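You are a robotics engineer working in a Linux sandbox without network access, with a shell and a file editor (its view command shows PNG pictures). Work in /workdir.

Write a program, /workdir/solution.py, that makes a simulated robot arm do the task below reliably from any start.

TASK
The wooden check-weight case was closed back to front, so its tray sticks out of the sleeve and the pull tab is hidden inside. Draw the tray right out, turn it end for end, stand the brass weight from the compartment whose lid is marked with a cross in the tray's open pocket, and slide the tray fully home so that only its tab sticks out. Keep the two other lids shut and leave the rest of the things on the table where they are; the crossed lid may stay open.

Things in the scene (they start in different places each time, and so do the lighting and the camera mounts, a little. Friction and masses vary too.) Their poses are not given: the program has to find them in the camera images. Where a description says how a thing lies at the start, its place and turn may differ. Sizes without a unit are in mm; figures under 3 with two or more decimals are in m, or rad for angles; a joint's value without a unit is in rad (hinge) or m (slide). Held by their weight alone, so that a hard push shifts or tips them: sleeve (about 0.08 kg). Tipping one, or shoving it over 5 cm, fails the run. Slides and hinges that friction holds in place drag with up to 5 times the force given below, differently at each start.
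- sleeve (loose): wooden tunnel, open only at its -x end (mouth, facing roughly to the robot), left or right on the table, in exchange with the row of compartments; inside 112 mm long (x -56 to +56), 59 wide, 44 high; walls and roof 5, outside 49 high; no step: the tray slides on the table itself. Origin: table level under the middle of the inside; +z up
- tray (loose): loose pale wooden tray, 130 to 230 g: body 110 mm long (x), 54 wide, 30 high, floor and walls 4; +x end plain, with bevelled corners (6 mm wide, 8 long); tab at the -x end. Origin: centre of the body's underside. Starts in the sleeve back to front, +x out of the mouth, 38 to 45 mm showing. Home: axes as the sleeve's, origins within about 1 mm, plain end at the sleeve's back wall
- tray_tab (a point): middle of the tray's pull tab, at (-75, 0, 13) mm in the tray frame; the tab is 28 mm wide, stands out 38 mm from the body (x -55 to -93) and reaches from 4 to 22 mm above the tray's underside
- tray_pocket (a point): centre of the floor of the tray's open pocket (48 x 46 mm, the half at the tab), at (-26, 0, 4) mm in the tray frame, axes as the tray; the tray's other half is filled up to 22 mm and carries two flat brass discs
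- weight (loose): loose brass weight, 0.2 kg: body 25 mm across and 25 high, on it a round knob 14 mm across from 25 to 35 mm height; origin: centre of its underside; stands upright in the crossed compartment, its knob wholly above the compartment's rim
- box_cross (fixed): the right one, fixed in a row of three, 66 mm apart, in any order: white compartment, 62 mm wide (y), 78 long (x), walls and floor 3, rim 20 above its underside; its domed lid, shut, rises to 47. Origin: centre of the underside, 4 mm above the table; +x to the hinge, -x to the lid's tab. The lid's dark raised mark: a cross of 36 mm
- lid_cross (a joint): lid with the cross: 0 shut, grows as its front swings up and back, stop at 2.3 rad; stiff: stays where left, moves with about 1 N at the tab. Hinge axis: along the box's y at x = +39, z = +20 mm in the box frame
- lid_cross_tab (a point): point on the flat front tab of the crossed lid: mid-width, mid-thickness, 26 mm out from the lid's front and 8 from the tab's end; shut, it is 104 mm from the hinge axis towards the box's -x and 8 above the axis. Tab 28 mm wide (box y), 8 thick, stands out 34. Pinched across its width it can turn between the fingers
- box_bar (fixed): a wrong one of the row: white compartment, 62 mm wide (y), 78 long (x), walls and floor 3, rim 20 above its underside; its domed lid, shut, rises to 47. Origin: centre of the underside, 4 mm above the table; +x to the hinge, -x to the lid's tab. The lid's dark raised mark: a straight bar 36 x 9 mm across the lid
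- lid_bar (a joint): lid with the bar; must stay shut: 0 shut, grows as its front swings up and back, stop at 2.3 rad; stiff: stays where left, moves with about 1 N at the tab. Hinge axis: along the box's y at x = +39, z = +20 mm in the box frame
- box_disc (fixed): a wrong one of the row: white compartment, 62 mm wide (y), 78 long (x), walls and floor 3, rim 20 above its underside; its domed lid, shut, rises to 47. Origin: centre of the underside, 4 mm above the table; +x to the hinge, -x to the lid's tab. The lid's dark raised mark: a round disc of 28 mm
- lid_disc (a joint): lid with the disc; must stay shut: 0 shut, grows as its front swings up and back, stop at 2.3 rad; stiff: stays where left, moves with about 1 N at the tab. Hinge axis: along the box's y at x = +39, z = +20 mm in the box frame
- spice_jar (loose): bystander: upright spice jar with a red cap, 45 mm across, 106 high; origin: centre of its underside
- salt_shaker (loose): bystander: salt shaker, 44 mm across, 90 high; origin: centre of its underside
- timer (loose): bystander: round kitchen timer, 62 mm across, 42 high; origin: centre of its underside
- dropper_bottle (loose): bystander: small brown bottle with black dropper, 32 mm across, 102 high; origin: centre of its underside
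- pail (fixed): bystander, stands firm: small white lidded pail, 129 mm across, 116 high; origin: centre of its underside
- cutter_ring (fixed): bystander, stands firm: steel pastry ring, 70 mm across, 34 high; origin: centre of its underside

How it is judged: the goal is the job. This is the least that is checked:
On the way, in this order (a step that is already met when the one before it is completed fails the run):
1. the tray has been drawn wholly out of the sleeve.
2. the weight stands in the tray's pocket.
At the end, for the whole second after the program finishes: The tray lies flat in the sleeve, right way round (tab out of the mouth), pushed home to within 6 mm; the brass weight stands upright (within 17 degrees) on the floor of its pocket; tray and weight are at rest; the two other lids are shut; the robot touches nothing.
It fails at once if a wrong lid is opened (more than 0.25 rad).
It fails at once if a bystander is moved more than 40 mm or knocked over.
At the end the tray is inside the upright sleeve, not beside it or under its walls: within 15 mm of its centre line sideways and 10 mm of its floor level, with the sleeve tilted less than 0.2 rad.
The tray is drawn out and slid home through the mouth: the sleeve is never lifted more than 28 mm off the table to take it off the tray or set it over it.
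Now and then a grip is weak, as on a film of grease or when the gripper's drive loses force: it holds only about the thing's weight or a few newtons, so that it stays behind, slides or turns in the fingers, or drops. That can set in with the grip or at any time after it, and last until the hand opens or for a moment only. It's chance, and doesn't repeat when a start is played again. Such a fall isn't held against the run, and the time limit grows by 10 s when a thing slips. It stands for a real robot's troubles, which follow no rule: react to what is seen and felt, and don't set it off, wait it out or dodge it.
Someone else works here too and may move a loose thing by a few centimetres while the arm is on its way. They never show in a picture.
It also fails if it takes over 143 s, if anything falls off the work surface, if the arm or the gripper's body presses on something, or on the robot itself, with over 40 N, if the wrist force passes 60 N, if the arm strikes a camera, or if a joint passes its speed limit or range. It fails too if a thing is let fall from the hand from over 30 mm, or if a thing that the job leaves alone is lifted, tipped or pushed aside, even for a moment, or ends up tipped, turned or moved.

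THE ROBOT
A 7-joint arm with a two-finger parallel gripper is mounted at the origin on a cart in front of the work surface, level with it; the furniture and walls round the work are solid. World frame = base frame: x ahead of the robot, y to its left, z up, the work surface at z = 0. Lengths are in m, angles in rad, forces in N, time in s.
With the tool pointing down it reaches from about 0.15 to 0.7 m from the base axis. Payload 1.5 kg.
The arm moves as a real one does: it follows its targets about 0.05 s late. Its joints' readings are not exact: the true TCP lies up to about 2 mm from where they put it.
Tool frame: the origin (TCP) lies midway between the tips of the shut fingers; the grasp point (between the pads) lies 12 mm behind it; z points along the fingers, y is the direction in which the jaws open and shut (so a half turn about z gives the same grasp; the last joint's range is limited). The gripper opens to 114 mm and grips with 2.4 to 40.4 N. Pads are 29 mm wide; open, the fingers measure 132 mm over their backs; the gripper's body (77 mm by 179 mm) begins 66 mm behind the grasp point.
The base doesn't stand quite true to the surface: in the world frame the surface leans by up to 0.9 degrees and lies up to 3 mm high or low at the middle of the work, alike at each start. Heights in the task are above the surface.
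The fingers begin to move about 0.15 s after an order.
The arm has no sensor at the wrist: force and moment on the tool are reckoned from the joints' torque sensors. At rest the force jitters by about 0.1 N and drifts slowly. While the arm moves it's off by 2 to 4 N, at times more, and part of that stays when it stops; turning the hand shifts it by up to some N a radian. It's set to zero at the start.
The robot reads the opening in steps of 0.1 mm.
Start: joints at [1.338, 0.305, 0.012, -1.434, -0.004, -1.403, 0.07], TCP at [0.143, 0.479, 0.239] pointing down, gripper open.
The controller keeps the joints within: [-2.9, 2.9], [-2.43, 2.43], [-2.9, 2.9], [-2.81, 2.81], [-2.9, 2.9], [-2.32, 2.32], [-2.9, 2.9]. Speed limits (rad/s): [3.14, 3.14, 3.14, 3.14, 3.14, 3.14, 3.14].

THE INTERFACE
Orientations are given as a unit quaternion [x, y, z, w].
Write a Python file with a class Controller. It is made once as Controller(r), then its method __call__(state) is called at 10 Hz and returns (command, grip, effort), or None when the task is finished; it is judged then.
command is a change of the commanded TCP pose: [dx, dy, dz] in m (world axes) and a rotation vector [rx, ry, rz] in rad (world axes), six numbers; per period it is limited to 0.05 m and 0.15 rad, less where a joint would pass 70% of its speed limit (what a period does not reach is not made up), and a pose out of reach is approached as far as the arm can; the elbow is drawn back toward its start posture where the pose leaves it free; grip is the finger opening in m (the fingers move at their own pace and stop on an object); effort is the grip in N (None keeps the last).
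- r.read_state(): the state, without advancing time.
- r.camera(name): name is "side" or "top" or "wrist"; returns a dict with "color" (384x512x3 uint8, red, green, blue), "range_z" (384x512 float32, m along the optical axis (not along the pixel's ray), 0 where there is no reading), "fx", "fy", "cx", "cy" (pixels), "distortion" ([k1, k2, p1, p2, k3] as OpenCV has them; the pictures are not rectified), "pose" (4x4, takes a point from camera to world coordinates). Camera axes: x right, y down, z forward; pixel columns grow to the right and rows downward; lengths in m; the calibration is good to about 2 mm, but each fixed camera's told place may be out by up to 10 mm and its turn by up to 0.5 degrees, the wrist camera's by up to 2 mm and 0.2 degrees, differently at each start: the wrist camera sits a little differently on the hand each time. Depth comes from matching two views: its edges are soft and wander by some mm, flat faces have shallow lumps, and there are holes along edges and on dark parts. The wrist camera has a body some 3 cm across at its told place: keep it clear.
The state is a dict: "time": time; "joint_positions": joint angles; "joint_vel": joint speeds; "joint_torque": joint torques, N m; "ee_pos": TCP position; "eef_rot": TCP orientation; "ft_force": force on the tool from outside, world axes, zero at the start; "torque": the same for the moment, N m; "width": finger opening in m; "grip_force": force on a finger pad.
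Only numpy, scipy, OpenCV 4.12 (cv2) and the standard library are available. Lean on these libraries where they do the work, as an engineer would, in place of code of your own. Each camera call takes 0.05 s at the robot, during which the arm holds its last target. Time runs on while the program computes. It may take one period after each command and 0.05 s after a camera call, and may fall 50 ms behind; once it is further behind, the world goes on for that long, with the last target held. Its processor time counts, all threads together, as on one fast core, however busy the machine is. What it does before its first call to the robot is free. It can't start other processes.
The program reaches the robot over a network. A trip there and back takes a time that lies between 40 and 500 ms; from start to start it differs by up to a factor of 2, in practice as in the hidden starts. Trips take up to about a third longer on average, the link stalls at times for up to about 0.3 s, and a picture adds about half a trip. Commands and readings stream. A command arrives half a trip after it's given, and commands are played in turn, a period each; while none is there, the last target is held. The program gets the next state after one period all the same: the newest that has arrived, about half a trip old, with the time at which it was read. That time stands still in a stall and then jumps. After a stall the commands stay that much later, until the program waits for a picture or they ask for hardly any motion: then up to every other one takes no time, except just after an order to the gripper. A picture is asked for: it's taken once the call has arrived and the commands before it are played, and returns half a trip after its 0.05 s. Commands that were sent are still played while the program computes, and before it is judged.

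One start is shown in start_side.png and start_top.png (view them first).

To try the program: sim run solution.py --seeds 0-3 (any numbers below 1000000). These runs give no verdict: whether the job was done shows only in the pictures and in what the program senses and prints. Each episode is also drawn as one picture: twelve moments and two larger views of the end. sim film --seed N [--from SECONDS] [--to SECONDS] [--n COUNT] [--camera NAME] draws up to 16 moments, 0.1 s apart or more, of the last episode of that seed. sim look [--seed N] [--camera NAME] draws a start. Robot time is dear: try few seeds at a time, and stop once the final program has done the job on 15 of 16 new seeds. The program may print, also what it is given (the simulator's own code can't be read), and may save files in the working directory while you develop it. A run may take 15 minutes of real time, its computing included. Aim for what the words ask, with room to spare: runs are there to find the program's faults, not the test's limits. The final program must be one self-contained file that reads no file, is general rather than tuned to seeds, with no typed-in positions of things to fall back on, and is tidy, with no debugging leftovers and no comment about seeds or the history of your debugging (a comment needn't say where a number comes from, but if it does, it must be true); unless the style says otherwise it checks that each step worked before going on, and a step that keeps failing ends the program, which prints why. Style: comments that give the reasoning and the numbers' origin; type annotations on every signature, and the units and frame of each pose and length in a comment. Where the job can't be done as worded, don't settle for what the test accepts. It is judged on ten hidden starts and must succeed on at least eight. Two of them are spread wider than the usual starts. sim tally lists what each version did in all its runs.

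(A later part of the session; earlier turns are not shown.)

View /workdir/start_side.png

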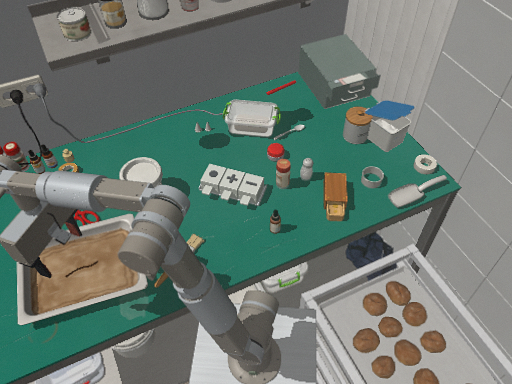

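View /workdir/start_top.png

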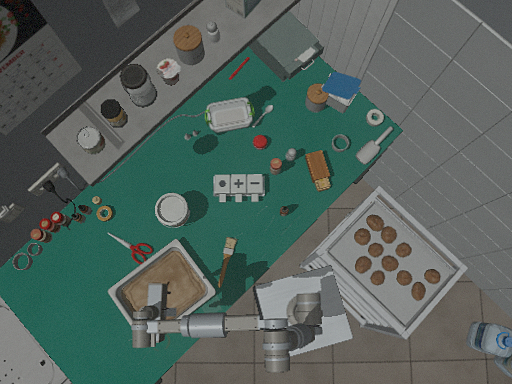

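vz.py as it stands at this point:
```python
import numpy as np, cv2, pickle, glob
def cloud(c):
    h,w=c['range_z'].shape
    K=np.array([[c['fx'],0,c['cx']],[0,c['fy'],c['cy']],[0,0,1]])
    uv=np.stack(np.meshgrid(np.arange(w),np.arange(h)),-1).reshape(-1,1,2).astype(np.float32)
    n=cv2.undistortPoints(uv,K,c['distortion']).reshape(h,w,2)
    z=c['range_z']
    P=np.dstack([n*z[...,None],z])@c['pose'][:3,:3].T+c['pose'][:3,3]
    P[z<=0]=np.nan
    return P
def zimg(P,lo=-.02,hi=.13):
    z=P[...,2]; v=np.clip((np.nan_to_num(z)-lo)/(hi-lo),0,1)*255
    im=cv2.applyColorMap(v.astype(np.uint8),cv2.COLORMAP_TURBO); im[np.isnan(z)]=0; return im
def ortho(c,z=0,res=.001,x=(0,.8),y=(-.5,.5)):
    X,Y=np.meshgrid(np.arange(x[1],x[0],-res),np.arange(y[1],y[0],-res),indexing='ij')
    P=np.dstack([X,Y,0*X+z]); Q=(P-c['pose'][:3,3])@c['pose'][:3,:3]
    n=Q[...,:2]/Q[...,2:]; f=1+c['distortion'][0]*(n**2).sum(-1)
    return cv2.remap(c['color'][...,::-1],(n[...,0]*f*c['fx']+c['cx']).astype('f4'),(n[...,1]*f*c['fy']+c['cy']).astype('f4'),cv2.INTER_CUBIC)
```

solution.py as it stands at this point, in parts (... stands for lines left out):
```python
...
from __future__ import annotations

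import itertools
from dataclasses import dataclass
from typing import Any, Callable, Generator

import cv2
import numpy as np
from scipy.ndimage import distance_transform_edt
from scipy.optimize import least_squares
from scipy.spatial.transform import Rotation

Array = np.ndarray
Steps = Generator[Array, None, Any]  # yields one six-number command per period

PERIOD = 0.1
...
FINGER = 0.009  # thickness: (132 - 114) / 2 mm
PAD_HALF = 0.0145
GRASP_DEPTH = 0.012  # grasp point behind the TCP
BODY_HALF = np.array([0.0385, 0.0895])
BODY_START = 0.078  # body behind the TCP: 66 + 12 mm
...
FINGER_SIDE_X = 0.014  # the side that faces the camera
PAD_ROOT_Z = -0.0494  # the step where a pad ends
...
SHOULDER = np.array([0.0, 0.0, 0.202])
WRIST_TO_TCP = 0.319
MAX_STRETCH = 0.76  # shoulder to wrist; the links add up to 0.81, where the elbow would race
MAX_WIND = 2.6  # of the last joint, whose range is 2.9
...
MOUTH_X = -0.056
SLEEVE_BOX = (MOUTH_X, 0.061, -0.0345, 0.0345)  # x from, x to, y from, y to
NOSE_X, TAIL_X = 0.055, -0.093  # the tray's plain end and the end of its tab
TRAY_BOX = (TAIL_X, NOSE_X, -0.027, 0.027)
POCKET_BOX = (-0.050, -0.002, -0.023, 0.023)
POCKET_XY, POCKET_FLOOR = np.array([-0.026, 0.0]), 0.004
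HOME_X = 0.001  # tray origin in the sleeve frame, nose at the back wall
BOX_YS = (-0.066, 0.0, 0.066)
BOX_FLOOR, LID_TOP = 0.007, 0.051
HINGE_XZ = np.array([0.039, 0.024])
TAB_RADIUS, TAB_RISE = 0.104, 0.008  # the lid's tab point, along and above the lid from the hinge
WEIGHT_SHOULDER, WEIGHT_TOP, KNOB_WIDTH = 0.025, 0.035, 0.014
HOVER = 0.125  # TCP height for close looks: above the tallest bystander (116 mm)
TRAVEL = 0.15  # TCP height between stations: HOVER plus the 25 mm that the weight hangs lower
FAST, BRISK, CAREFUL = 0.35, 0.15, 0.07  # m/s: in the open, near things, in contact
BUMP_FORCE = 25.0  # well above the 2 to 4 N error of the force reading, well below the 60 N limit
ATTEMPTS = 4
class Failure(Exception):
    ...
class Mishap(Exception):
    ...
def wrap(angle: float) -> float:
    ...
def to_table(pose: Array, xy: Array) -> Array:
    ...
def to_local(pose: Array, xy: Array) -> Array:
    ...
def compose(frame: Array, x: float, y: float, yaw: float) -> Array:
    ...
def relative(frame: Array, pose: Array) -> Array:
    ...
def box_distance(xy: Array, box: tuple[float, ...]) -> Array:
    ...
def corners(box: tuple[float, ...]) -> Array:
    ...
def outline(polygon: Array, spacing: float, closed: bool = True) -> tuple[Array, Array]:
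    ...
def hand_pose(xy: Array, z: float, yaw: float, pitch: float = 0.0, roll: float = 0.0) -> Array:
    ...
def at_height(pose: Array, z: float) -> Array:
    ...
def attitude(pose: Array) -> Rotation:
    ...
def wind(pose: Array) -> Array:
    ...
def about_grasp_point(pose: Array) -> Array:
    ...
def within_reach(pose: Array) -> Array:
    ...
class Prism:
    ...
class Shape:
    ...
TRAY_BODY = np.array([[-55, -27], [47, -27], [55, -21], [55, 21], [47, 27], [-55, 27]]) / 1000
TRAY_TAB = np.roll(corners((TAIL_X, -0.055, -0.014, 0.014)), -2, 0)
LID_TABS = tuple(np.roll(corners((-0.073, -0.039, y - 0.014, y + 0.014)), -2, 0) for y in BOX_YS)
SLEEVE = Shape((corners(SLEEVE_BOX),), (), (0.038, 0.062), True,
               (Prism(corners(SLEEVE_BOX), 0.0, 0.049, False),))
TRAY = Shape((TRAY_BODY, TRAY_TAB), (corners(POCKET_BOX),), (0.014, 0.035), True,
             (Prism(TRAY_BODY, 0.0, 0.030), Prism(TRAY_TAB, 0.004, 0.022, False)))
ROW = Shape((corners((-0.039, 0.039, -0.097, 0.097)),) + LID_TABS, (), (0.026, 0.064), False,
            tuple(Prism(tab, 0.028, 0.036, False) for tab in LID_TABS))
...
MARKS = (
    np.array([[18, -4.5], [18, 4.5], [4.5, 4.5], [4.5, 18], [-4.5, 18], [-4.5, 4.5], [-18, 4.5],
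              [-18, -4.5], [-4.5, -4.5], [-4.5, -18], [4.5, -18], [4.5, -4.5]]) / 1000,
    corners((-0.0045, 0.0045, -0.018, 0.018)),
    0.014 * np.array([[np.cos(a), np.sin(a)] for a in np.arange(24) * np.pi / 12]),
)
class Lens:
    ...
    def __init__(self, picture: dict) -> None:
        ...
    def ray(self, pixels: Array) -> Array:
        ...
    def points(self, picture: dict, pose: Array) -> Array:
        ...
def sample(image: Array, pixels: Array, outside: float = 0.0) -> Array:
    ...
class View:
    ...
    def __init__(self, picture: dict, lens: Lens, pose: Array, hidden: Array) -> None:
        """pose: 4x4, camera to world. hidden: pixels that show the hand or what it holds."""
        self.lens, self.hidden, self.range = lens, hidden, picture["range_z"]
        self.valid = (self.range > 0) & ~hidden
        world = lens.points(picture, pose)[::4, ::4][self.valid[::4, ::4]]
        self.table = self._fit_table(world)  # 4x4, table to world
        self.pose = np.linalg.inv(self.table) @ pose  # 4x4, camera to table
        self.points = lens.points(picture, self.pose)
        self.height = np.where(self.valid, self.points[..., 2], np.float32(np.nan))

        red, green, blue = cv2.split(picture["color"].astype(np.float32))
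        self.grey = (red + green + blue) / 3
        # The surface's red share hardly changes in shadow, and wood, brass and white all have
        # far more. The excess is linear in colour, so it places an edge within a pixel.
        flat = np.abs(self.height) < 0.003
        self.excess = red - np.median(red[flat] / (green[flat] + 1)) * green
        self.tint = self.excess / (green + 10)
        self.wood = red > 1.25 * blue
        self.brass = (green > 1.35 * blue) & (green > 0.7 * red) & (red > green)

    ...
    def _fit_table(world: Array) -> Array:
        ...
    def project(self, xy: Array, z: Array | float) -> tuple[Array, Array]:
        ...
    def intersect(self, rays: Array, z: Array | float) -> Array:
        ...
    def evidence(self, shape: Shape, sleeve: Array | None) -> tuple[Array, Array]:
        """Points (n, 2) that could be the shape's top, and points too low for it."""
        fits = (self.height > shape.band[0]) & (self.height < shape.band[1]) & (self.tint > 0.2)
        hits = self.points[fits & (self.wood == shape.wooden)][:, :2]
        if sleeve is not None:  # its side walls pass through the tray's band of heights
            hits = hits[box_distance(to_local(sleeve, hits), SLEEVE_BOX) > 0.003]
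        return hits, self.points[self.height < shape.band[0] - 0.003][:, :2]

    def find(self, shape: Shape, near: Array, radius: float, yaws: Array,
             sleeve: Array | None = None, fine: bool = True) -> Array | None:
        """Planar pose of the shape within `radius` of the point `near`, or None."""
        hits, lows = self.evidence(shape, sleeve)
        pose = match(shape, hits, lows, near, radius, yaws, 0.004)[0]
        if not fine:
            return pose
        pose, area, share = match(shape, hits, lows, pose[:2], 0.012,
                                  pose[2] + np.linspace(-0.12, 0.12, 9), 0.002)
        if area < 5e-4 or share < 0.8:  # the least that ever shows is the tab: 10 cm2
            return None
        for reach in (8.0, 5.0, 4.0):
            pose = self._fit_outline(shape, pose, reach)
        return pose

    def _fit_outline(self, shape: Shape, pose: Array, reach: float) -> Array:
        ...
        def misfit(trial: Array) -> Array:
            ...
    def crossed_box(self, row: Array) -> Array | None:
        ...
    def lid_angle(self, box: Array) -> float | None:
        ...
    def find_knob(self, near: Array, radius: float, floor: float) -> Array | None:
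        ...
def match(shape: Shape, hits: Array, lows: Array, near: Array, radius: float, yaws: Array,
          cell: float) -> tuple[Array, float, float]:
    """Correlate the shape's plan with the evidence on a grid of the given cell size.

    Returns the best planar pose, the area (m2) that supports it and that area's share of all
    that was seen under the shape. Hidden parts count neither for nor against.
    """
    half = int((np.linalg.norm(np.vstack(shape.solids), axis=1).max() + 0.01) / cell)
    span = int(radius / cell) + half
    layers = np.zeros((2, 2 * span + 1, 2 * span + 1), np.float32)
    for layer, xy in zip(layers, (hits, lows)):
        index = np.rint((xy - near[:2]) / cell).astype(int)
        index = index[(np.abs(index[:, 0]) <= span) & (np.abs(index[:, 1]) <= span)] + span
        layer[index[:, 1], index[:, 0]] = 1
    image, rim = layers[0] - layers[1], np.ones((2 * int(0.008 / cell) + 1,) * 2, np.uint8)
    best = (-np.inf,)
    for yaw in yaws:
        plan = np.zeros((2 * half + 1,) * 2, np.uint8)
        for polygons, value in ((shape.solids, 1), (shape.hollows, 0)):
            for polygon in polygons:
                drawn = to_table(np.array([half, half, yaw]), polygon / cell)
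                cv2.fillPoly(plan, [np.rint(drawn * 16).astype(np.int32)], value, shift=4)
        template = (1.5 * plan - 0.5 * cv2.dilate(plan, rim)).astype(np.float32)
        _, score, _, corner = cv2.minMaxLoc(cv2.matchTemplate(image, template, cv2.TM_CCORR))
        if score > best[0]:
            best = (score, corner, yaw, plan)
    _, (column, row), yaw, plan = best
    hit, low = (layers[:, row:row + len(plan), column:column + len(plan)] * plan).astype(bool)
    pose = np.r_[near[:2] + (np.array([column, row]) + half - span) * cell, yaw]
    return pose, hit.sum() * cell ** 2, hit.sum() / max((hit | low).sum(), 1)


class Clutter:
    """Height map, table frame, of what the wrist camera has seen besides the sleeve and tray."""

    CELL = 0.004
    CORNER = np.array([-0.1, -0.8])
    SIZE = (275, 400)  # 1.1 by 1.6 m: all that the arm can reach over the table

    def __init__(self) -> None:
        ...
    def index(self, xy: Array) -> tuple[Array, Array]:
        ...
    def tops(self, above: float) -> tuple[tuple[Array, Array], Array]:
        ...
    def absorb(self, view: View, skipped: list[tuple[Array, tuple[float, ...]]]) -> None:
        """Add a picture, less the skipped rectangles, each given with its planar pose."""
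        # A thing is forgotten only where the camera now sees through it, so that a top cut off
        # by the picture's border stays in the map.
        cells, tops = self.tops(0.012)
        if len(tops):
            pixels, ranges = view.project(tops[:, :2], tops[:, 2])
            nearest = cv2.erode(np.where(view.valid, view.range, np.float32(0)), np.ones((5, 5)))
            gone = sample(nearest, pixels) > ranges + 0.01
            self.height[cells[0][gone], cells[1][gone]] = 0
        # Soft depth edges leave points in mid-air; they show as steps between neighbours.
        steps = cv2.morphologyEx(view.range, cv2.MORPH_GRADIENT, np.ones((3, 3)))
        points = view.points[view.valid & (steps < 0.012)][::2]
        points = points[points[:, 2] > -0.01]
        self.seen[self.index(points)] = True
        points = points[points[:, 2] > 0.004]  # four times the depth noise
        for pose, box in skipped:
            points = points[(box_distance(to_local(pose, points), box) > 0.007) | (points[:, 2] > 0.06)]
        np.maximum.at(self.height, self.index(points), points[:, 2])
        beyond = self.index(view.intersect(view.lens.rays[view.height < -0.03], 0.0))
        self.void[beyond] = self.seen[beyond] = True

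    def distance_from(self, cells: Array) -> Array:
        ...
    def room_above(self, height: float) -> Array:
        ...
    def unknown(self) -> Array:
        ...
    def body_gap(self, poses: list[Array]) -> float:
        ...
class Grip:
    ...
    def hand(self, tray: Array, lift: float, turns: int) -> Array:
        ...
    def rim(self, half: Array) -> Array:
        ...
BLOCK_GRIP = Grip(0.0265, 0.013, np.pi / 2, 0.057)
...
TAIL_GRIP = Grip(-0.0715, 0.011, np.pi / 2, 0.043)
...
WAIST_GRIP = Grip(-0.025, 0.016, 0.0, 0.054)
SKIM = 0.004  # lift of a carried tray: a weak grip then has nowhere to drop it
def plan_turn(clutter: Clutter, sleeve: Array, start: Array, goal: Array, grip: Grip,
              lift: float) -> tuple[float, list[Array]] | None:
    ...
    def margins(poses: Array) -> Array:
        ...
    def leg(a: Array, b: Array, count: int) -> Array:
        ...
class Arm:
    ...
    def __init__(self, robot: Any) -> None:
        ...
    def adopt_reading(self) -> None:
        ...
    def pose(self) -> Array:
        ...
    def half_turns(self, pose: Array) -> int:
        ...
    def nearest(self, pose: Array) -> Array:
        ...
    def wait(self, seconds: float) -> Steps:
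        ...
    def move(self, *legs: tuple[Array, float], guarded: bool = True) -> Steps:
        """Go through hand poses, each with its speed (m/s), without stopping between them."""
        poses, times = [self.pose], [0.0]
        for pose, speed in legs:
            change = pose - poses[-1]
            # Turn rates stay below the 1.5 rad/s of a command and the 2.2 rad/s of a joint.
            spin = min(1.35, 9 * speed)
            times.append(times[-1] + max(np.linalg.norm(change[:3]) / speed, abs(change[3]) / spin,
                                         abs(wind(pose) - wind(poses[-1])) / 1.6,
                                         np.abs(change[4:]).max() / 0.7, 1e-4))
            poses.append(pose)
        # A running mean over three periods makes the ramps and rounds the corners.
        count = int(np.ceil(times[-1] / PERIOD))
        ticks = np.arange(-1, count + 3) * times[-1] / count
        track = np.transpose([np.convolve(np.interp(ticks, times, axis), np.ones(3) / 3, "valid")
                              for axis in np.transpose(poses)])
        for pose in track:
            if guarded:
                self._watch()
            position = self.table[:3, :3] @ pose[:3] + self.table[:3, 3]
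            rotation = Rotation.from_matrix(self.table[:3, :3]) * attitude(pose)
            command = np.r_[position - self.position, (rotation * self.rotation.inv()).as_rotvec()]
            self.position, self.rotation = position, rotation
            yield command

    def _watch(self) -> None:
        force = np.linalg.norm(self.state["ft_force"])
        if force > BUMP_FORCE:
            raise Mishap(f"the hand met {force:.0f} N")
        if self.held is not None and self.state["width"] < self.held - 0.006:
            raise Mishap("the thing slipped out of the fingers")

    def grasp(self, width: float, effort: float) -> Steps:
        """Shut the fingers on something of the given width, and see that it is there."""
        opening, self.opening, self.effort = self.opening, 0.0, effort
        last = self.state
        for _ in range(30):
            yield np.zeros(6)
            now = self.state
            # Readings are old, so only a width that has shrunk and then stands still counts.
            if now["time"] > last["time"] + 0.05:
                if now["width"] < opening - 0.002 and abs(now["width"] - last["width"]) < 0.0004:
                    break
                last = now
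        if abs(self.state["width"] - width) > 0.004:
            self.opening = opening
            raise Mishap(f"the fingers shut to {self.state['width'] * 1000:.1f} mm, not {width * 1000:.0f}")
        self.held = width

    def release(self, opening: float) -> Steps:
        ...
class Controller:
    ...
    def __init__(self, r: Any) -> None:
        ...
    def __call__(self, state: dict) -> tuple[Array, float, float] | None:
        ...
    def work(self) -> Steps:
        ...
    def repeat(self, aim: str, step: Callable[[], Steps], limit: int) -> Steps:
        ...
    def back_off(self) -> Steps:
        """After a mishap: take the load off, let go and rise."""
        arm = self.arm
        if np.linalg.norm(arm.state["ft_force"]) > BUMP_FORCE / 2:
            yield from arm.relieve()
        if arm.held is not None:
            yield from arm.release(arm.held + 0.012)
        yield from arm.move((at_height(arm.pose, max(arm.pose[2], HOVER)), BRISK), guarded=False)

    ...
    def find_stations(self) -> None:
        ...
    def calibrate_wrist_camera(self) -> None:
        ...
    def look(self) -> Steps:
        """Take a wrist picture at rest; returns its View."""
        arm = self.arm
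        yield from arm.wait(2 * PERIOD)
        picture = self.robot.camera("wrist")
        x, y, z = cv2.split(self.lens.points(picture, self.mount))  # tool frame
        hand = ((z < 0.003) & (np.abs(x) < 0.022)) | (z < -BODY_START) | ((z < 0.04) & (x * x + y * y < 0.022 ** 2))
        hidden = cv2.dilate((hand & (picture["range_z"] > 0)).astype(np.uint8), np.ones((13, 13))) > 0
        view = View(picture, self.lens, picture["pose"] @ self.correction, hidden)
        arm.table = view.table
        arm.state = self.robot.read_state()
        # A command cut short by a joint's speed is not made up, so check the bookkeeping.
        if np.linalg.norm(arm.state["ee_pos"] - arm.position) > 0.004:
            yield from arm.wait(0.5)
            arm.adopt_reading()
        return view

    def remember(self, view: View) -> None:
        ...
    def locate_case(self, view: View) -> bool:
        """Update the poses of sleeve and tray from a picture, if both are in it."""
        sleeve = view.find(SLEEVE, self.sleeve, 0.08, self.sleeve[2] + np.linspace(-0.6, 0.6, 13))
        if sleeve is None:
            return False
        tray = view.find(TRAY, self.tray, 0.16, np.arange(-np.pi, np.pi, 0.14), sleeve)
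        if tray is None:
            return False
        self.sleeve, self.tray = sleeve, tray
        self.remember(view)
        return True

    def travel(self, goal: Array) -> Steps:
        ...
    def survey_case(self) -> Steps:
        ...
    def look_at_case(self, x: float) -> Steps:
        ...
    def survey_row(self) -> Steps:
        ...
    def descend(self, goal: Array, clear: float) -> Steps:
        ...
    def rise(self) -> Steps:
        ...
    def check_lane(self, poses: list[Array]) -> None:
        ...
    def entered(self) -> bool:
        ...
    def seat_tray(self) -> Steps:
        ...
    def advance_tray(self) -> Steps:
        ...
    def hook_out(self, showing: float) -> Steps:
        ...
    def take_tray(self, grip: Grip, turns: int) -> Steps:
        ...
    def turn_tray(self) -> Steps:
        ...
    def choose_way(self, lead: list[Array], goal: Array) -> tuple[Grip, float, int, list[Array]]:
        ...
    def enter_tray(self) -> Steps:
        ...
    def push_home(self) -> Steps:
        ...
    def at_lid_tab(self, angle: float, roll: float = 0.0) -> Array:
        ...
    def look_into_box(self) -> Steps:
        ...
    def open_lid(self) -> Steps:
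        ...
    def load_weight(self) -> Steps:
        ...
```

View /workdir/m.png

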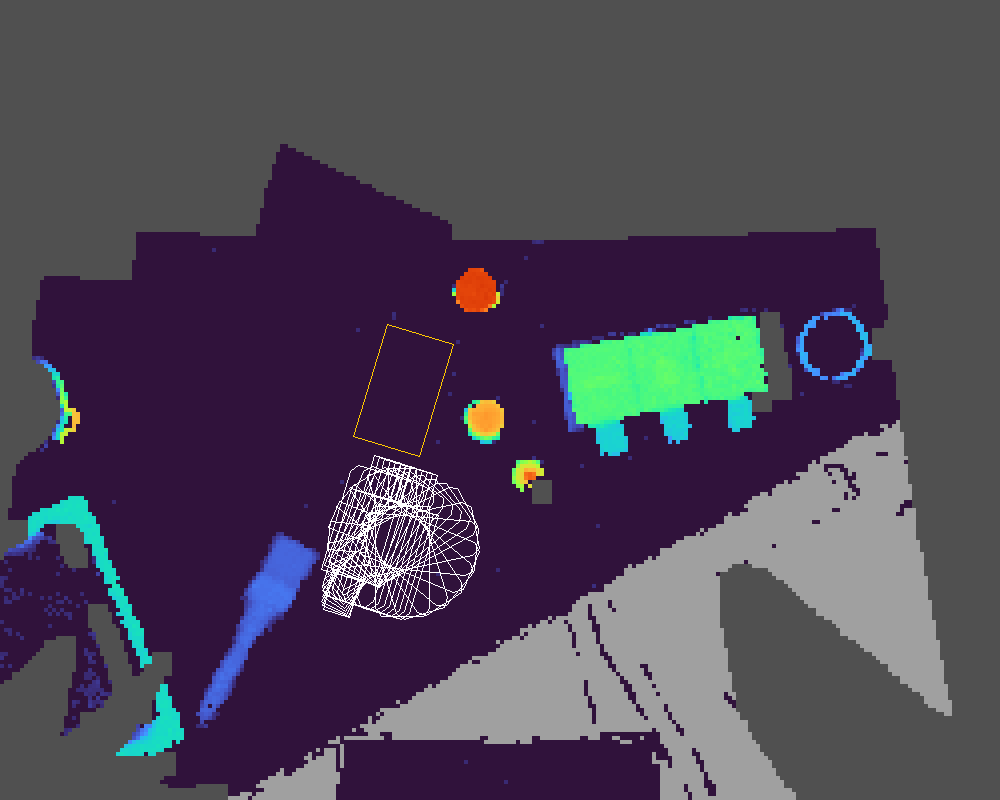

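```bash
cd /workdir; python3 - <<'E'
import re
s=open('solution.py').read()
def rep(a,b):
    global s
    assert s.count(a)==1,(s.count(a),a); s=s.replace(a,b)
rep('''        self.height = np.where(self.valid, self.points[..., 2], np.float32(np.nan))
''','''        self.height = np.where(self.valid, self.points[..., 2], np.float32(np.nan))
        # Soft depth edges leave points in mid-air; they show as steps between neighbours.
        steps = cv2.morphologyEx(self.range, cv2.MORPH_GRADIENT, np.ones((3, 3)))
        self.firm = self.valid & (steps < 0.004 + 0.015 * self.range)
''')
rep('''        hits = self.points[fits & (self.wood == shape.wooden)][:, :2]
        if sleeve is not None:  # its side walls pass through the tray's band of heights
            hits = hits[box_distance(to_local(sleeve, hits), SLEEVE_BOX) > 0.003]
        return hits, self.points[self.height < shape.band[0] - 0.003][:, :2]
''','''        thin = np.s_[::2, ::2] if self.pose[2, 3] < 0.4 else np.s_[:]  # still 2 mm apart or less
        hits, lows = (self.points[thin][mask[thin]][:, :2] for mask in
                      (fits & self.firm & (self.wood == shape.wooden), self.height < shape.band[0] - 0.003))
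        if sleeve is not None:  # its walls are wood at the tray's height, yet no tray can be there
            hits = hits[box_distance(to_local(sleeve, hits), SLEEVE_BOX) > 0.003]
            lows = np.vstack([lows, to_table(sleeve, outline(corners(SLEEVE_BOX), 0.001, False)[0])])
        return hits, lows
''')
rep('''    layers = np.zeros((2, 2 * span + 1, 2 * span + 1), np.float32)
    for layer, xy in zip(layers, (hits, lows)):
''','''    image = np.zeros((2 * span + 1, 2 * span + 1, 2), np.float32)
    for layer, xy in enumerate((hits, lows)):
''')
rep('''        layer[index[:, 1], index[:, 0]] = 1
    image, rim = layers[0] - layers[1], np.ones((2 * int(0.008 / cell) + 1,) * 2, np.uint8)
''','''        image[index[:, 1], index[:, 0], layer] = 1
    image[..., 1] *= 1 - image[..., 0]
    rim = np.ones((2 * int(0.008 / cell) + 1,) * 2, np.uint8)
''')
rep('''        template = (1.5 * plan - 0.5 * cv2.dilate(plan, rim)).astype(np.float32)
''','''        # Hits count for the shape under it and against it round it; lows under it count against.
        template = np.dstack([2.0 * plan - cv2.dilate(plan, rim), -1.0 * plan]).astype(np.float32)
''')
rep('''    hit, low = (layers[:, row:row + len(plan), column:column + len(plan)] * plan).astype(bool)
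''','''    core = cv2.erode(plan, np.ones((3, 3))) > 0
    hit, low = image[row:row + len(plan), column:column + len(plan)][core].sum(0)
''')
rep("return pose, hit.sum() * cell ** 2, hit.sum() / max((hit | low).sum(), 1)","return pose, hit * cell ** 2, hit / max(hit + low, 1)")
rep("area < 5e-4 or share < 0.8","area < 4e-4 or share < 0.9")
rep('''        # Soft depth edges leave points in mid-air; they show as steps between neighbours.
        steps = cv2.morphologyEx(view.range, cv2.MORPH_GRADIENT, np.ones((3, 3)))
        points = view.points[view.valid & (steps < 0.012)][::2]
        points = points[points[:, 2] > -0.01]
        self.seen[self.index(points)] = True
        points = points[points[:, 2] > 0.004]  # four times the depth noise
''','''        self.seen[self.index(view.points[::2, ::2][view.height[::2, ::2] > -0.01])] = True
        raised = cv2.morphologyEx((view.height > 0.004).astype(np.uint8), cv2.MORPH_OPEN, np.ones((2, 2)))
        points = view.points[view.firm & (raised > 0)]  # 4 mm is four times the depth noise
''')
rep('''        tray = view.find(TRAY, self.tray, 0.16, np.arange(-np.pi, np.pi, 0.14), sleeve)
''','''        tray = view.find(TRAY, self.tray, 0.06, self.tray[2] + np.linspace(-0.3, 0.3, 7), sleeve)
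        if tray is None:
            tray = view.find(TRAY, self.tray, 0.2, np.arange(-np.pi, np.pi, 0.14), sleeve)
''')
rep("self.sleeve[2] + np.linspace(-0.6, 0.6, 13)","self.sleeve[2] + np.linspace(-0.6, 0.6, 9)")
open('solution.py','w').write(s)
E
echo "cv2.setNumThreads(1)" > /dev/null; OMP_NUM_THREADS=1 python3 -m cProfile -s tottime off1.py | head -40
```

```text
[ 0.512  0.092 -0.2  ] [ 0.536 -0.172  0.2  ] 2.220691442489624
[ 0.0016 -0.0005 -0.0002]
0 True [ 0.5055  0.0981 -0.2879] [-0.0392  0.0007 -3.127 ] 0.03450489044189453 0.5912952423095703
1 True [ 0.5052  0.0991 -0.2887] [-0.0391  0.0007 -3.1313] 0.3671872615814209 0.6567580699920654
[ 0.53   -0.1664  0.1843] [ 0.5421 -0.2313  0.1843] 0.04539793481432253
2 True [ 0.5064  0.0977 -0.289 ] [-0.0391  0.0006 -3.1299] 0.03076314926147461 0.6007304191589355
3 True [ 0.5052  0.0973 -0.2887] [-0.0388  0.0006 -3.1292] 0.060804128646850586 0.6548409461975098
4 True [ 0.5055  0.0971 -0.2937] [-0.0387  0.0006 -3.1253] 0.06386470794677734 0.5992329120635986
5 True [ 0.5056  0.0971 -0.2869] [-0.0388  0.0009 -3.1277] 0.031204938888549805 0.6341559886932373
6 True [ 0.5056  0.0972 -0.2857] [-0.0388  0.0007 -3.1353] 0.03199434280395508 0.49764156341552734
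7 True [ 0.5065  0.0969 -0.2914] [-0.039   0.0005 -3.1259] 0.02592325210571289 0.6771411895751953
[ 0.5311 -0.1665  0.1845] [ 0.5432 -0.2314  0.1845] 0.04315259152048459
(Grip(x=0.0265, z=0.013, yaw=1.5707963267948966, width=0.057), 0.004, -1) 0.6267440319061279
         831813 function calls (814592 primitive calls) in 11.379 seconds

   Ordered by: internal time

   ncalls  tottime  percall  cumtime  percall filename:lineno(function)
      338    6.002    0.018    6.002    0.018 {matchTemplate}
       19    0.346    0.018    0.346    0.018 {split}
       38    0.288    0.008    6.491    0.171 solution.py:390(match)
     2384    0.269    0.000    0.404    0.000 solution.py:88(to_table)
       30    0.175    0.006    0.175    0.006 {transform}
        1    0.134    0.134    0.134    0.134 {resize}
      505    0.131    0.000    0.131    0.000 {built-in method marshal.loads}
    91/88    0.117    0.001    0.129    0.001 {built-in method _imp.create_dynamic}
       56    0.114    0.002    0.114    0.002 {undistortPoints}
     2406    0.112    0.000    0.118    0.000 shape_base.py:380(stack)
       60    0.085    0.001    0.085    0.001 solution.py:296(<genexpr>)
       46    0.082    0.002    0.101    0.002 solution.py:111(box_distance)
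     4862    0.077    0.000    0.077    0.000 {method 'reduce' of 'numpy.ufunc' objects}
      187    0.075    0.000    0.075    0.000 {projectPoints}
     4002    0.072    0.000    0.072    0.000 {method 'astype' of 'numpy.ndarray' objects}
       30    0.072    0.002    0.247    0.008 solution.py:224(points)
       22    0.070    0.003    0.526    0.024 solution.py:535(margins)
     1205    0.069    0.000    0.238    0.000 solution.py:96(to_local)
       56    0.065    0.001    0.187    0.003 solution.py:219(ray)
       10    0.062    0.006    0.734    0.073 solution.py:239(__init__)
     1450    0.058    0.000    0.078    0.000 _index_tricks_impl.py:344(__getitem__)
       40    0.058    0.001    0.058    0.001 {built-in method builtins.compile}
```

```bash
cd /workdir; cat > ed.py <<'E'
s=open('solution.py').read()
def rep(a,b):
    global s
    assert s.count(a)==1,(s.count(a),a); s=s.replace(a,b)
def between(a,b,new):
    global s
    i=s.index(a); j=s.index(b,i) if b else len(s); s=s[:i]+new+s[j:]
def save(): open('solution.py','w').write(s)
E
python3 - <<'E'
from ed import *
rep("from scipy.ndimage","from scipy import fft\nfrom scipy.ndimage")
between("    image = np.zeros((2 * span + 1","class Clutter",'''    size, places = (fft.next_fast_len(2 * span + 1, True),) * 2, 2 * (span - half) + 1
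    layers = np.zeros((2, *size), np.float32)
    for layer, xy in zip(layers, (hits, lows)):
        index = np.rint((xy - near[:2]) / cell).astype(int)
        index = index[(np.abs(index[:, 0]) <= span) & (np.abs(index[:, 1]) <= span)] + span
        layer[index[:, 1], index[:, 0]] = 1
    layers[1] *= 1 - layers[0]
    spectrum, rim = fft.rfft2(layers), np.ones((2 * int(0.008 / cell) + 1,) * 2, np.uint8)
    best = (-np.inf,)
    for yaw in yaws:
        plan = np.zeros((2 * half + 1,) * 2, np.uint8)
        for polygons, value in ((shape.solids, 1), (shape.hollows, 0)):
            for polygon in polygons:
                drawn = to_table(np.array([half, half, yaw]), polygon / cell)
                cv2.fillPoly(plan, [np.rint(drawn * 16).astype(np.int32)], value, shift=4)
        # Hits count for the shape under it and against it round it; lows under it count against.
        template = np.array([2.0 * plan - cv2.dilate(plan, rim), -1.0 * plan], np.float32)
        scores = fft.irfft2((spectrum * fft.rfft2(template, size).conj()).sum(0), size)
        _, score, _, corner = cv2.minMaxLoc(scores[:places, :places])
        if score > best[0]:
            best = (score, corner, yaw, plan)
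    _, (column, row), yaw, plan = best
    core = cv2.erode(plan, np.ones((3, 3)))
    hit, low = (layers[:, row:row + len(plan), column:column + len(plan)] * core).sum((1, 2))
    pose = np.r_[near[:2] + (np.array([column, row]) + half - span) * cell, yaw]
    return pose, hit * cell ** 2, hit / max(hit + low, 1)


''')
between("        for pose in track:\n","    def grasp(",'''        for done, pose in enumerate(track):
            force = np.linalg.norm(self.state["ft_force"])
            if guarded and force > BUMP_FORCE:
                for earlier in track[:done][:-9:-1]:  # the reading may be 0.8 s old
                    yield self._command(earlier)
                raise Mishap(f"the hand met {force:.0f} N")
            if self.held is not None and self.state["width"] < self.held - 0.006:
                raise Mishap("the thing slipped out of the fingers")
            yield self._command(pose)

    def _command(self, pose: Array) -> Array:
        """The command (world frame) that makes a hand pose the commanded one."""
        position = self.table[:3, :3] @ pose[:3] + self.table[:3, 3]
        rotation = Rotation.from_matrix(self.table[:3, :3]) * attitude(pose)
        command = np.r_[position - self.position, (rotation * self.rotation.inv()).as_rotvec()]
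        self.position, self.rotation = position, rotation
        return command

''')
rep('''        if np.linalg.norm(arm.state["ft_force"]) > BUMP_FORCE / 2:
            yield from arm.relieve()
''','')
rep("take the load off, let go and rise","let go and rise")
rep("x, y, z = cv2.split(self.lens.points(picture, self.mount))","x, y, z = np.moveaxis(self.lens.points(picture, self.mount), 2, 0)")
save()
E
OMP_NUM_THREADS=1 python3 off1.py; cat > run.sh <<'E'
cat solution.py tail.py $2 > dev.py; sim run dev.py --seeds $1
E
sh run.sh 0
```

```text
[ 0.512  0.092 -0.2  ] [ 0.536 -0.172  0.2  ] 0.3617889881134033
[ 0.0016 -0.0005 -0.0002]
0 True [ 0.5055  0.0981 -0.2879] [-0.0392  0.0007 -3.127 ] 0.03417348861694336 0.1650710105895996
1 True [ 0.5052  0.0991 -0.2887] [-0.0391  0.0007 -3.1313] 0.0436551570892334 0.19812536239624023
[ 0.53   -0.1664  0.1843] [ 0.5421 -0.2313  0.1843] 0.04539793481432253
2 True [ 0.5064  0.0977 -0.289 ] [-0.0391  0.0006 -3.1299] 0.033471107482910156 0.16823792457580566
3 True [ 0.5052  0.0973 -0.2887] [-0.0388  0.0006 -3.1292] 0.049149274826049805 0.1743311882019043
4 True [ 0.5055  0.0971 -0.2937] [-0.0387  0.0006 -3.1253] 0.0415949821472168 0.16706156730651855
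5 True [ 0.5056  0.0971 -0.2869] [-0.0388  0.0009 -3.1277] 0.04265904426574707 0.14986157417297363
6 True [ 0.5056  0.0972 -0.2857] [-0.0388  0.0007 -3.1348] 0.0399777889251709 0.15838956832885742
7 True [ 0.5065  0.0969 -0.2914] [-0.039   0.0005 -3.126 ] 0.03596973419189453 0.14041709899902344
[ 0.5311 -0.1665  0.1845] [ 0.5432 -0.2314  0.1845] 0.04315259152048459
(Grip(x=0.0265, z=0.013, yaw=1.5707963267948966, width=0.057), 0.004, -1) 0.4884154796600342
seed 0: ran (36.53 s, 0.53 s of it while the program computed)
  peaks (forces smoothed over 0.04 s; joint_speed as a share of its limit): {'wrist_N': 14.22, 'joint_speed': 0.52}
  printed:
    calib [-1.6113  0.3127  0.1649] top [ 0.516  0.092 -0.2  ] [ 0.536 -0.172  0.2  ]
       3.2 p2 case dS [ -8.6   3.3 -89.4] rel [  -41.7     0.5 -3128.9] err [1.7 0.1 2. ]
       5.4 p3 case dS [-2.8 -0.5 -3.3] rel [  -38.8     0.6 -3122.8] err [2.1 0.9 1.7]
       9.4 p4 case dS [ 0.  -0.2  6.2] rel [ -84.5    2.4 3141.1] err [1.3 0.  2.1]
       way 0.0265 lift 0.004 via [-0.1669 -0.0484  2.3562] cpu 0.92
      11.7    grasp 55.8 F 30.0 err [2.  0.5 1.8] [-1.6  1.1  1.2]
      18.2 p5 case dS [ 1.9 -0.  -5.4] rel [-136.7    0.7    3.9] err [2.9 0.5 2.2]
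      20.6    grasp 41.8 F 30.0 err [ 1.4 -0.   1.2] [-1.  -6.8  2.1]
      24.6 p6 case dS [-1.1  0.1  2.5] rel [-55.3  -1.   -0.8] err [2.5 1.3 2.6]
      27.6 p7 box [ 0.5431 -0.2316  0.184 ] row [ 0.531  -0.1667  0.184 ]
      29.9    grasp 27.8 F 20.0 err [ 2.4 -0.4  1.9] [ 2.7 -1.3  0.3]
           lid_angle 2.01465095821058
           find_knob None
    Stopped: the weight is not to be seen.
    tag 266844 cpu 4.2
seed 0 drawn, picture: /workdir/pics/film_3_0.png
1 run
```

```bash
cd /workdir; cat > show.py <<'E'
import sys; from vz import *
d=pickle.load(open(f'data/r{sys.argv[1]}.pkl','rb')); sel=[int(a) for a in sys.argv[2:]] or range(2,len(d['pics']))
ims=[]
for i in sel:
    im=d['pics'][i][1]['color'][...,::-1].copy(); cv2.putText(im,'p%d t%.1f'%(i,d['pics'][i][2]['time']),(5,20),0,.6,(255,255,255),2); ims.append(im)
while len(ims)%3: ims.append(ims[0]*0)
cv2.imwrite('m.png',np.vstack([np.hstack(ims[i:i+3]) for i in range(0,len(ims),3)]))
E
python3 show.py 266844 3 4 5 6 7 8; python3 -c "
from vz import *
np.set_printoptions(precision=1,suppress=True,linewidth=200)
d=pickle.load(open('data/r266844.pkl','rb'))
for st,p,o,h,e in d['log'][:8]+d['log'][48:200:2]: print(round(st['time'],2),p*1000,st['ee_pos']*1000,round(st['width']*1000,1),st['ft_force'])
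print([(p[2]['time'],p[2]['ee_pos']*1000) for p in d['pics'][:2]])
c=d['pics'][8][1]; P=cloud(c); z=zimg(P,0,.06)
cv2.imwrite('m2.png',cv2.resize(np.hstack([c['color'][100:260,170:350,::-1],z[100:260,170:350]]),None,fx=4,fy=4,interpolation=0))
"
```

View /workdir/m.png

View /workdir/m2.png

```text
0.0 [140.8 478.8 236.5] [140.8 478.8 236.5] 114.2 [0. 0. 0.]
0.0 [147.2 469.5 238.9] [140.8 478.8 236.5] 114.2 [0. 0. 0.]
1.13 [159.6 451.1 243.7] [141.  478.7 236.5] 114.2 [-0.3 -0.9 -0.6]
1.24 [178.2 423.4 250.9] [141.  478.7 236.5] 114.2 [-0.2 -0.9 -0.5]
1.34 [196.8 395.7 258.1] [141.  478.7 236.5] 114.2 [-0.2 -1.1 -0.2]
1.43 [215.4 368.1 265.3] [141.3 475.8 238.1] 114.2 [-1.5  0.9 -0.2]
1.52 [234.  340.4 272.4] [147.7 468.5 241. ] 114.2 [-2.1  4.1 -1. ]
1.62 [252.6 312.7 279.6] [163.6 446.1 247.1] 114.2 [-1.   4.  -1.4]
6.78 [375.6 135.8  24.5] [396.2 130.6  28.3] 71.0 [-2.2  0.1 -0.4]
7.0 [363.4 139.5  24.6] [394.4 130.3  25.1] 71.0 [-0.7  0.6 -1.6]
7.21 [351.2 143.2  24.6] [382.  134.4  25.2] 71.0 [ 0.3  0.7 -1.9]
7.4 [342.  146.   24.6] [369.9 139.1  26.1] 71.0 [ 0.3 -0.4 -0.7]
7.61 [341.9 146.   24.6] [357.  143.2  26.6] 71.0 [-0.1  0.7 -0.9]
7.81 [341.9 145.9  40.5] [345.1 146.5  26.7] 71.0 [ 0.1 -0.3 -0.4]
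8.01 [342.  145.7  91.3] [343.2 147.2  26.7] 71.0 [ 0.   0.5 -0.4]
8.21 [342.1 145.5 124.6] [340.3 144.5  34.1] 71.0 [-1.9  0.  -0.3]
8.38 [368.5 137.3 124.5] [343.3 143.7  66.9] 71.0 [-1.7  1.8 -1.2]
8.59 [394.9 129.1 124.4] [344.1 144.5 117.6] 71.0 [-0.5  0.1 -0.3]
8.81 [394.9 129.1 124.4] [357.3 141.1 127.8] 71.0 [-2.5  1.5 -1.1]
9.78 [398.2 129.9 103.8] [397.  129.4 126.4] 71.0 [-1.2 -1.3 -0.7]
9.97 [399.7 130.5  63.9] [397.1 129.4 126.5] 71.0 [-1.1 -1.4  0.3]
10.18 [399.7 130.6  44.1] [404.4 132.2 115.6] 71.0 [-0.6  0.7  0.5]
10.38 [399.6 130.7  31.3] [404.6 132.1  78.6] 71.0 [-0.4  2.1 -1.1]
10.57 [399.6 130.7  18.5] [403.9 131.8  51.3] 71.0 [-0.6  0.6 -0.2]
10.78 [399.6 130.7  12.1] [403.  131.4  37.3] 71.0 [-0.6  1.   0.6]
10.98 [399.6 130.7  12.1] [402.3 131.1  24.2] 71.0 [-0.3 -0.  -1. ]
11.15 [399.6 130.7  12.1] [402.  131.   15.9] 71.0 [-1.3  0.3 -1.1]
11.38 [399.6 130.7  12.1] [402.1 131.1  14. ] 69.7 [-2.4  0.1 -1. ]
11.58 [399.6 130.7  12.1] [401.6 131.2  13.9] 55.8 [-1.3  1.   0.4]
11.78 [394.3 131.6  14.8] [401.6 131.2  13.9] 55.8 [-1.4  1.2  1.6]
11.98 [378.3 134.8  16.2] [401.7 131.2  13.9] 55.8 [-1.3  1.2  3.1]
12.17 [360.7 139.6  16.2] [401.5 130.8  14.1] 55.8 [ 0.1  0.8 -3.3]
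12.38 [343.1 144.8  16.3] [385.2 133.3  17. ] 55.8 [-1.4 -1.  -2.1]
12.58 [328.5 149.1  16.4] [366.1 138.4  17.9] 55.8 [ 0.9  0.9 -2.2]
12.78 [323.4 145.6  16.4] [350.2 143.9  18.4] 55.8 [ 1.2  1.5 -2.6]
12.97 [312.3 123.7  16.3] [333.4 149.1  18.4] 55.8 [ 0.7 -0.5 -1.9]
13.18 [301.1 102.   16.2] [327.2 149.7  18.5] 55.8 [-0.5  1.  -1.2]
13.38 [301.6 103.3  16.2] [319.6 133.4  18.4] 55.8 [-0.4  3.  -2.7]
13.58 [308.7 112.8  16.2] [304.5 104.7  18.2] 55.8 [ 0.3 -0.3 -2.3]
13.78 [318.2 120.1  16.2] [301.4  98.1  18.6] 55.8 [-0.3  0.6 -1. ]
13.98 [329.2 124.6  16.2] [307.2 107.7  19. ] 55.8 [ 1.1  0.4 -2. ]
14.18 [341.  126.2  16.2] [315.7 117.   19.1] 55.8 [ 1.4 -2.1 -1.5]
14.38 [353.1 126.   16.2] [326.3 122.4  19.1] 55.8 [ 1.3 -2.9 -1. ]
14.58 [366.1 129.3  16.2] [338.6 125.   19.1] 55.8 [ 2.5 -2.6 -3.4]
14.78 [378.  132.1  16.2] [351.2 125.1  19.1] 55.8 [ 2.5 -3.  -2.1]
14.97 [387.6 132.7  16.1] [364.  126.8  19.1] 55.8 [ 1.5 -4.4 -2.7]
15.17 [394.5 131.7  16.1] [376.1 130.4  19.1] 55.8 [ 0.4 -5.3 -1.4]
15.38 [398.3 130.   16.1] [386.8 132.2  19. ] 55.8 [ 0.3 -7.5 -2.1]
15.56 [399.4 128.5  16.1] [393.8 131.7  19. ] 55.8 [ 1.3 -7.2 -1.8]
15.78 [399.4 128.2  15.1] [399.3 130.   19. ] 55.8 [-1.7 -6.1 -2.6]
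15.97 [399.4 128.2  13.1] [401.2 128.4  18.9] 55.8 [-1.3 -6.5 -2.2]
16.18 [399.4 128.2  13.1] [401.7 127.   18.2] 55.9 [-1.3 -7.8 -2.2]
16.38 [399.4 128.2  13.1] [402.9 127.9  15.7] 55.9 [-3.2 -6.9 -1.9]
16.58 [399.5 128.2  25.5] [402.2 128.3  15.1] 57.2 [-1.3 -6.7 -1. ]
16.78 [399.6 128.   66.5] [402.1 128.5  15.3] 68.6 [-2.1 -6.6 -2. ]
16.97 [399.7 127.8 114.5] [401.8 128.2  18.5] 69.0 [-2.4 -7.4 -1.3]
17.17 [399.7 127.7 124.1] [398.  126.2  41.5] 69.0 [-2.5 -6.9 -2.4]
17.38 [399.7 127.7 124.1] [399.9 127.1  94.1] 69.0 [-2.9 -7.5  0.3]
17.57 [399.7 127.7 124.1] [400.9 127.  125.1] 69.0 [-2.1 -6.9 -1. ]
18.39 [368.7 137.4 124. ] [402.4 128.1 126.2] 69.0 [-1.7 -8.  -0.8]
18.57 [317.7 153.3 115.8] [402.2 128.1 126.1] 69.0 [-1.4 -7.9  0.2]
18.78 [307.8 156.5  77.5] [383.6 131.2 126.1] 67.1 [-0.9 -6.6  1. ]
18.98 [307.9 156.6  48.9] [328.5 150.2 122.7] 57.2 [-3.3 -5.  -2.3]
19.18 [307.9 156.7  35.9] [308.6 156.6  94.1] 57.0 [-3.2 -7.4 -1.4]
19.39 [307.9 156.7  22.9] [309.7 157.1  58.4] 57.0 [-1.5 -7.4  0.4]
19.59 [308.  156.7  12.1] [309.6 157.   42.5] 57.0 [-2.1 -5.7 -0.3]
19.79 [308.  156.7  10. ] [310.2 157.1  29.1] 57.0 [-2.8 -7.4 -0.2]
19.98 [308.  156.7  10. ] [310.1 156.9  16.8] 57.0 [-1.6 -7.3  1. ]
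20.19 [308.  156.7  10. ] [310.1 157.   11.8] 57.0 [-1.8 -6.7  0.1]
20.38 [308.  156.7  10. ] [310.  156.9  11.3] 47.4 [-2.2 -8.2 -0.4]
20.58 [307.9 156.6  10.5] [309.4 156.7  11.2] 41.8 [-1.  -6.8  2.1]
20.78 [307.8 156.4  11.5] [309.8 156.9  11.2] 41.9 [-1.2 -6.4 -1.2]
20.98 [314.4 154.4  11.5] [310.  156.8  11.8] 41.9 [-2.4 -6.8 -1.2]
21.18 [327.6 150.4  11.5] [310.4 156.8  13.1] 41.9 [-2.7 -6.6 -0.9]
21.39 [340.8 146.5  11.5] [311.9 154.6  13.7] 41.9 [-3.  -7.4 -0.7]
21.58 [354.  142.5  11.5] [325.  151.9  14.3] 41.9 [-2.2 -6.9 -1.1]
21.76 [367.1 138.6  11.6] [337.  148.6  14.1] 41.9 [-1.7 -5.4  0.8]
21.99 [378.1 135.3  11.6] [352.3 144.1  13.7] 41.9 [-3.1 -6.3  0.5]
22.18 [380.3 134.6  11.6] [364.3 140.4  13.6] 41.9 [-2.9 -7.1  0.2]
22.39 [380.3 134.6  11.6] [378.2 136.1  13.6] 41.9 [-2.4 -6.2 -0.5]
22.57 [380.3 134.6  15.7] [383.2 133.7  13.5] 41.9 [-1.8 -7.6 -0.7]
22.79 [380.2 134.5  42.1] [383.2 134.6  13.3] 51.9 [-1.4 -6.  -0.9]
22.99 [380.1 134.3  94.9] [383.1 135.6  13.7] 55.0 [-1.9 -7.9 -0.1]
23.19 [380.  134.2 124.1] [379.9 133.9  30.6] 55.0 [-4.8 -5.6 -1.6]
[(0.45, array([141. , 478.7, 236.5])), (1.0417, array([141. , 478.7, 236.5]))]
```

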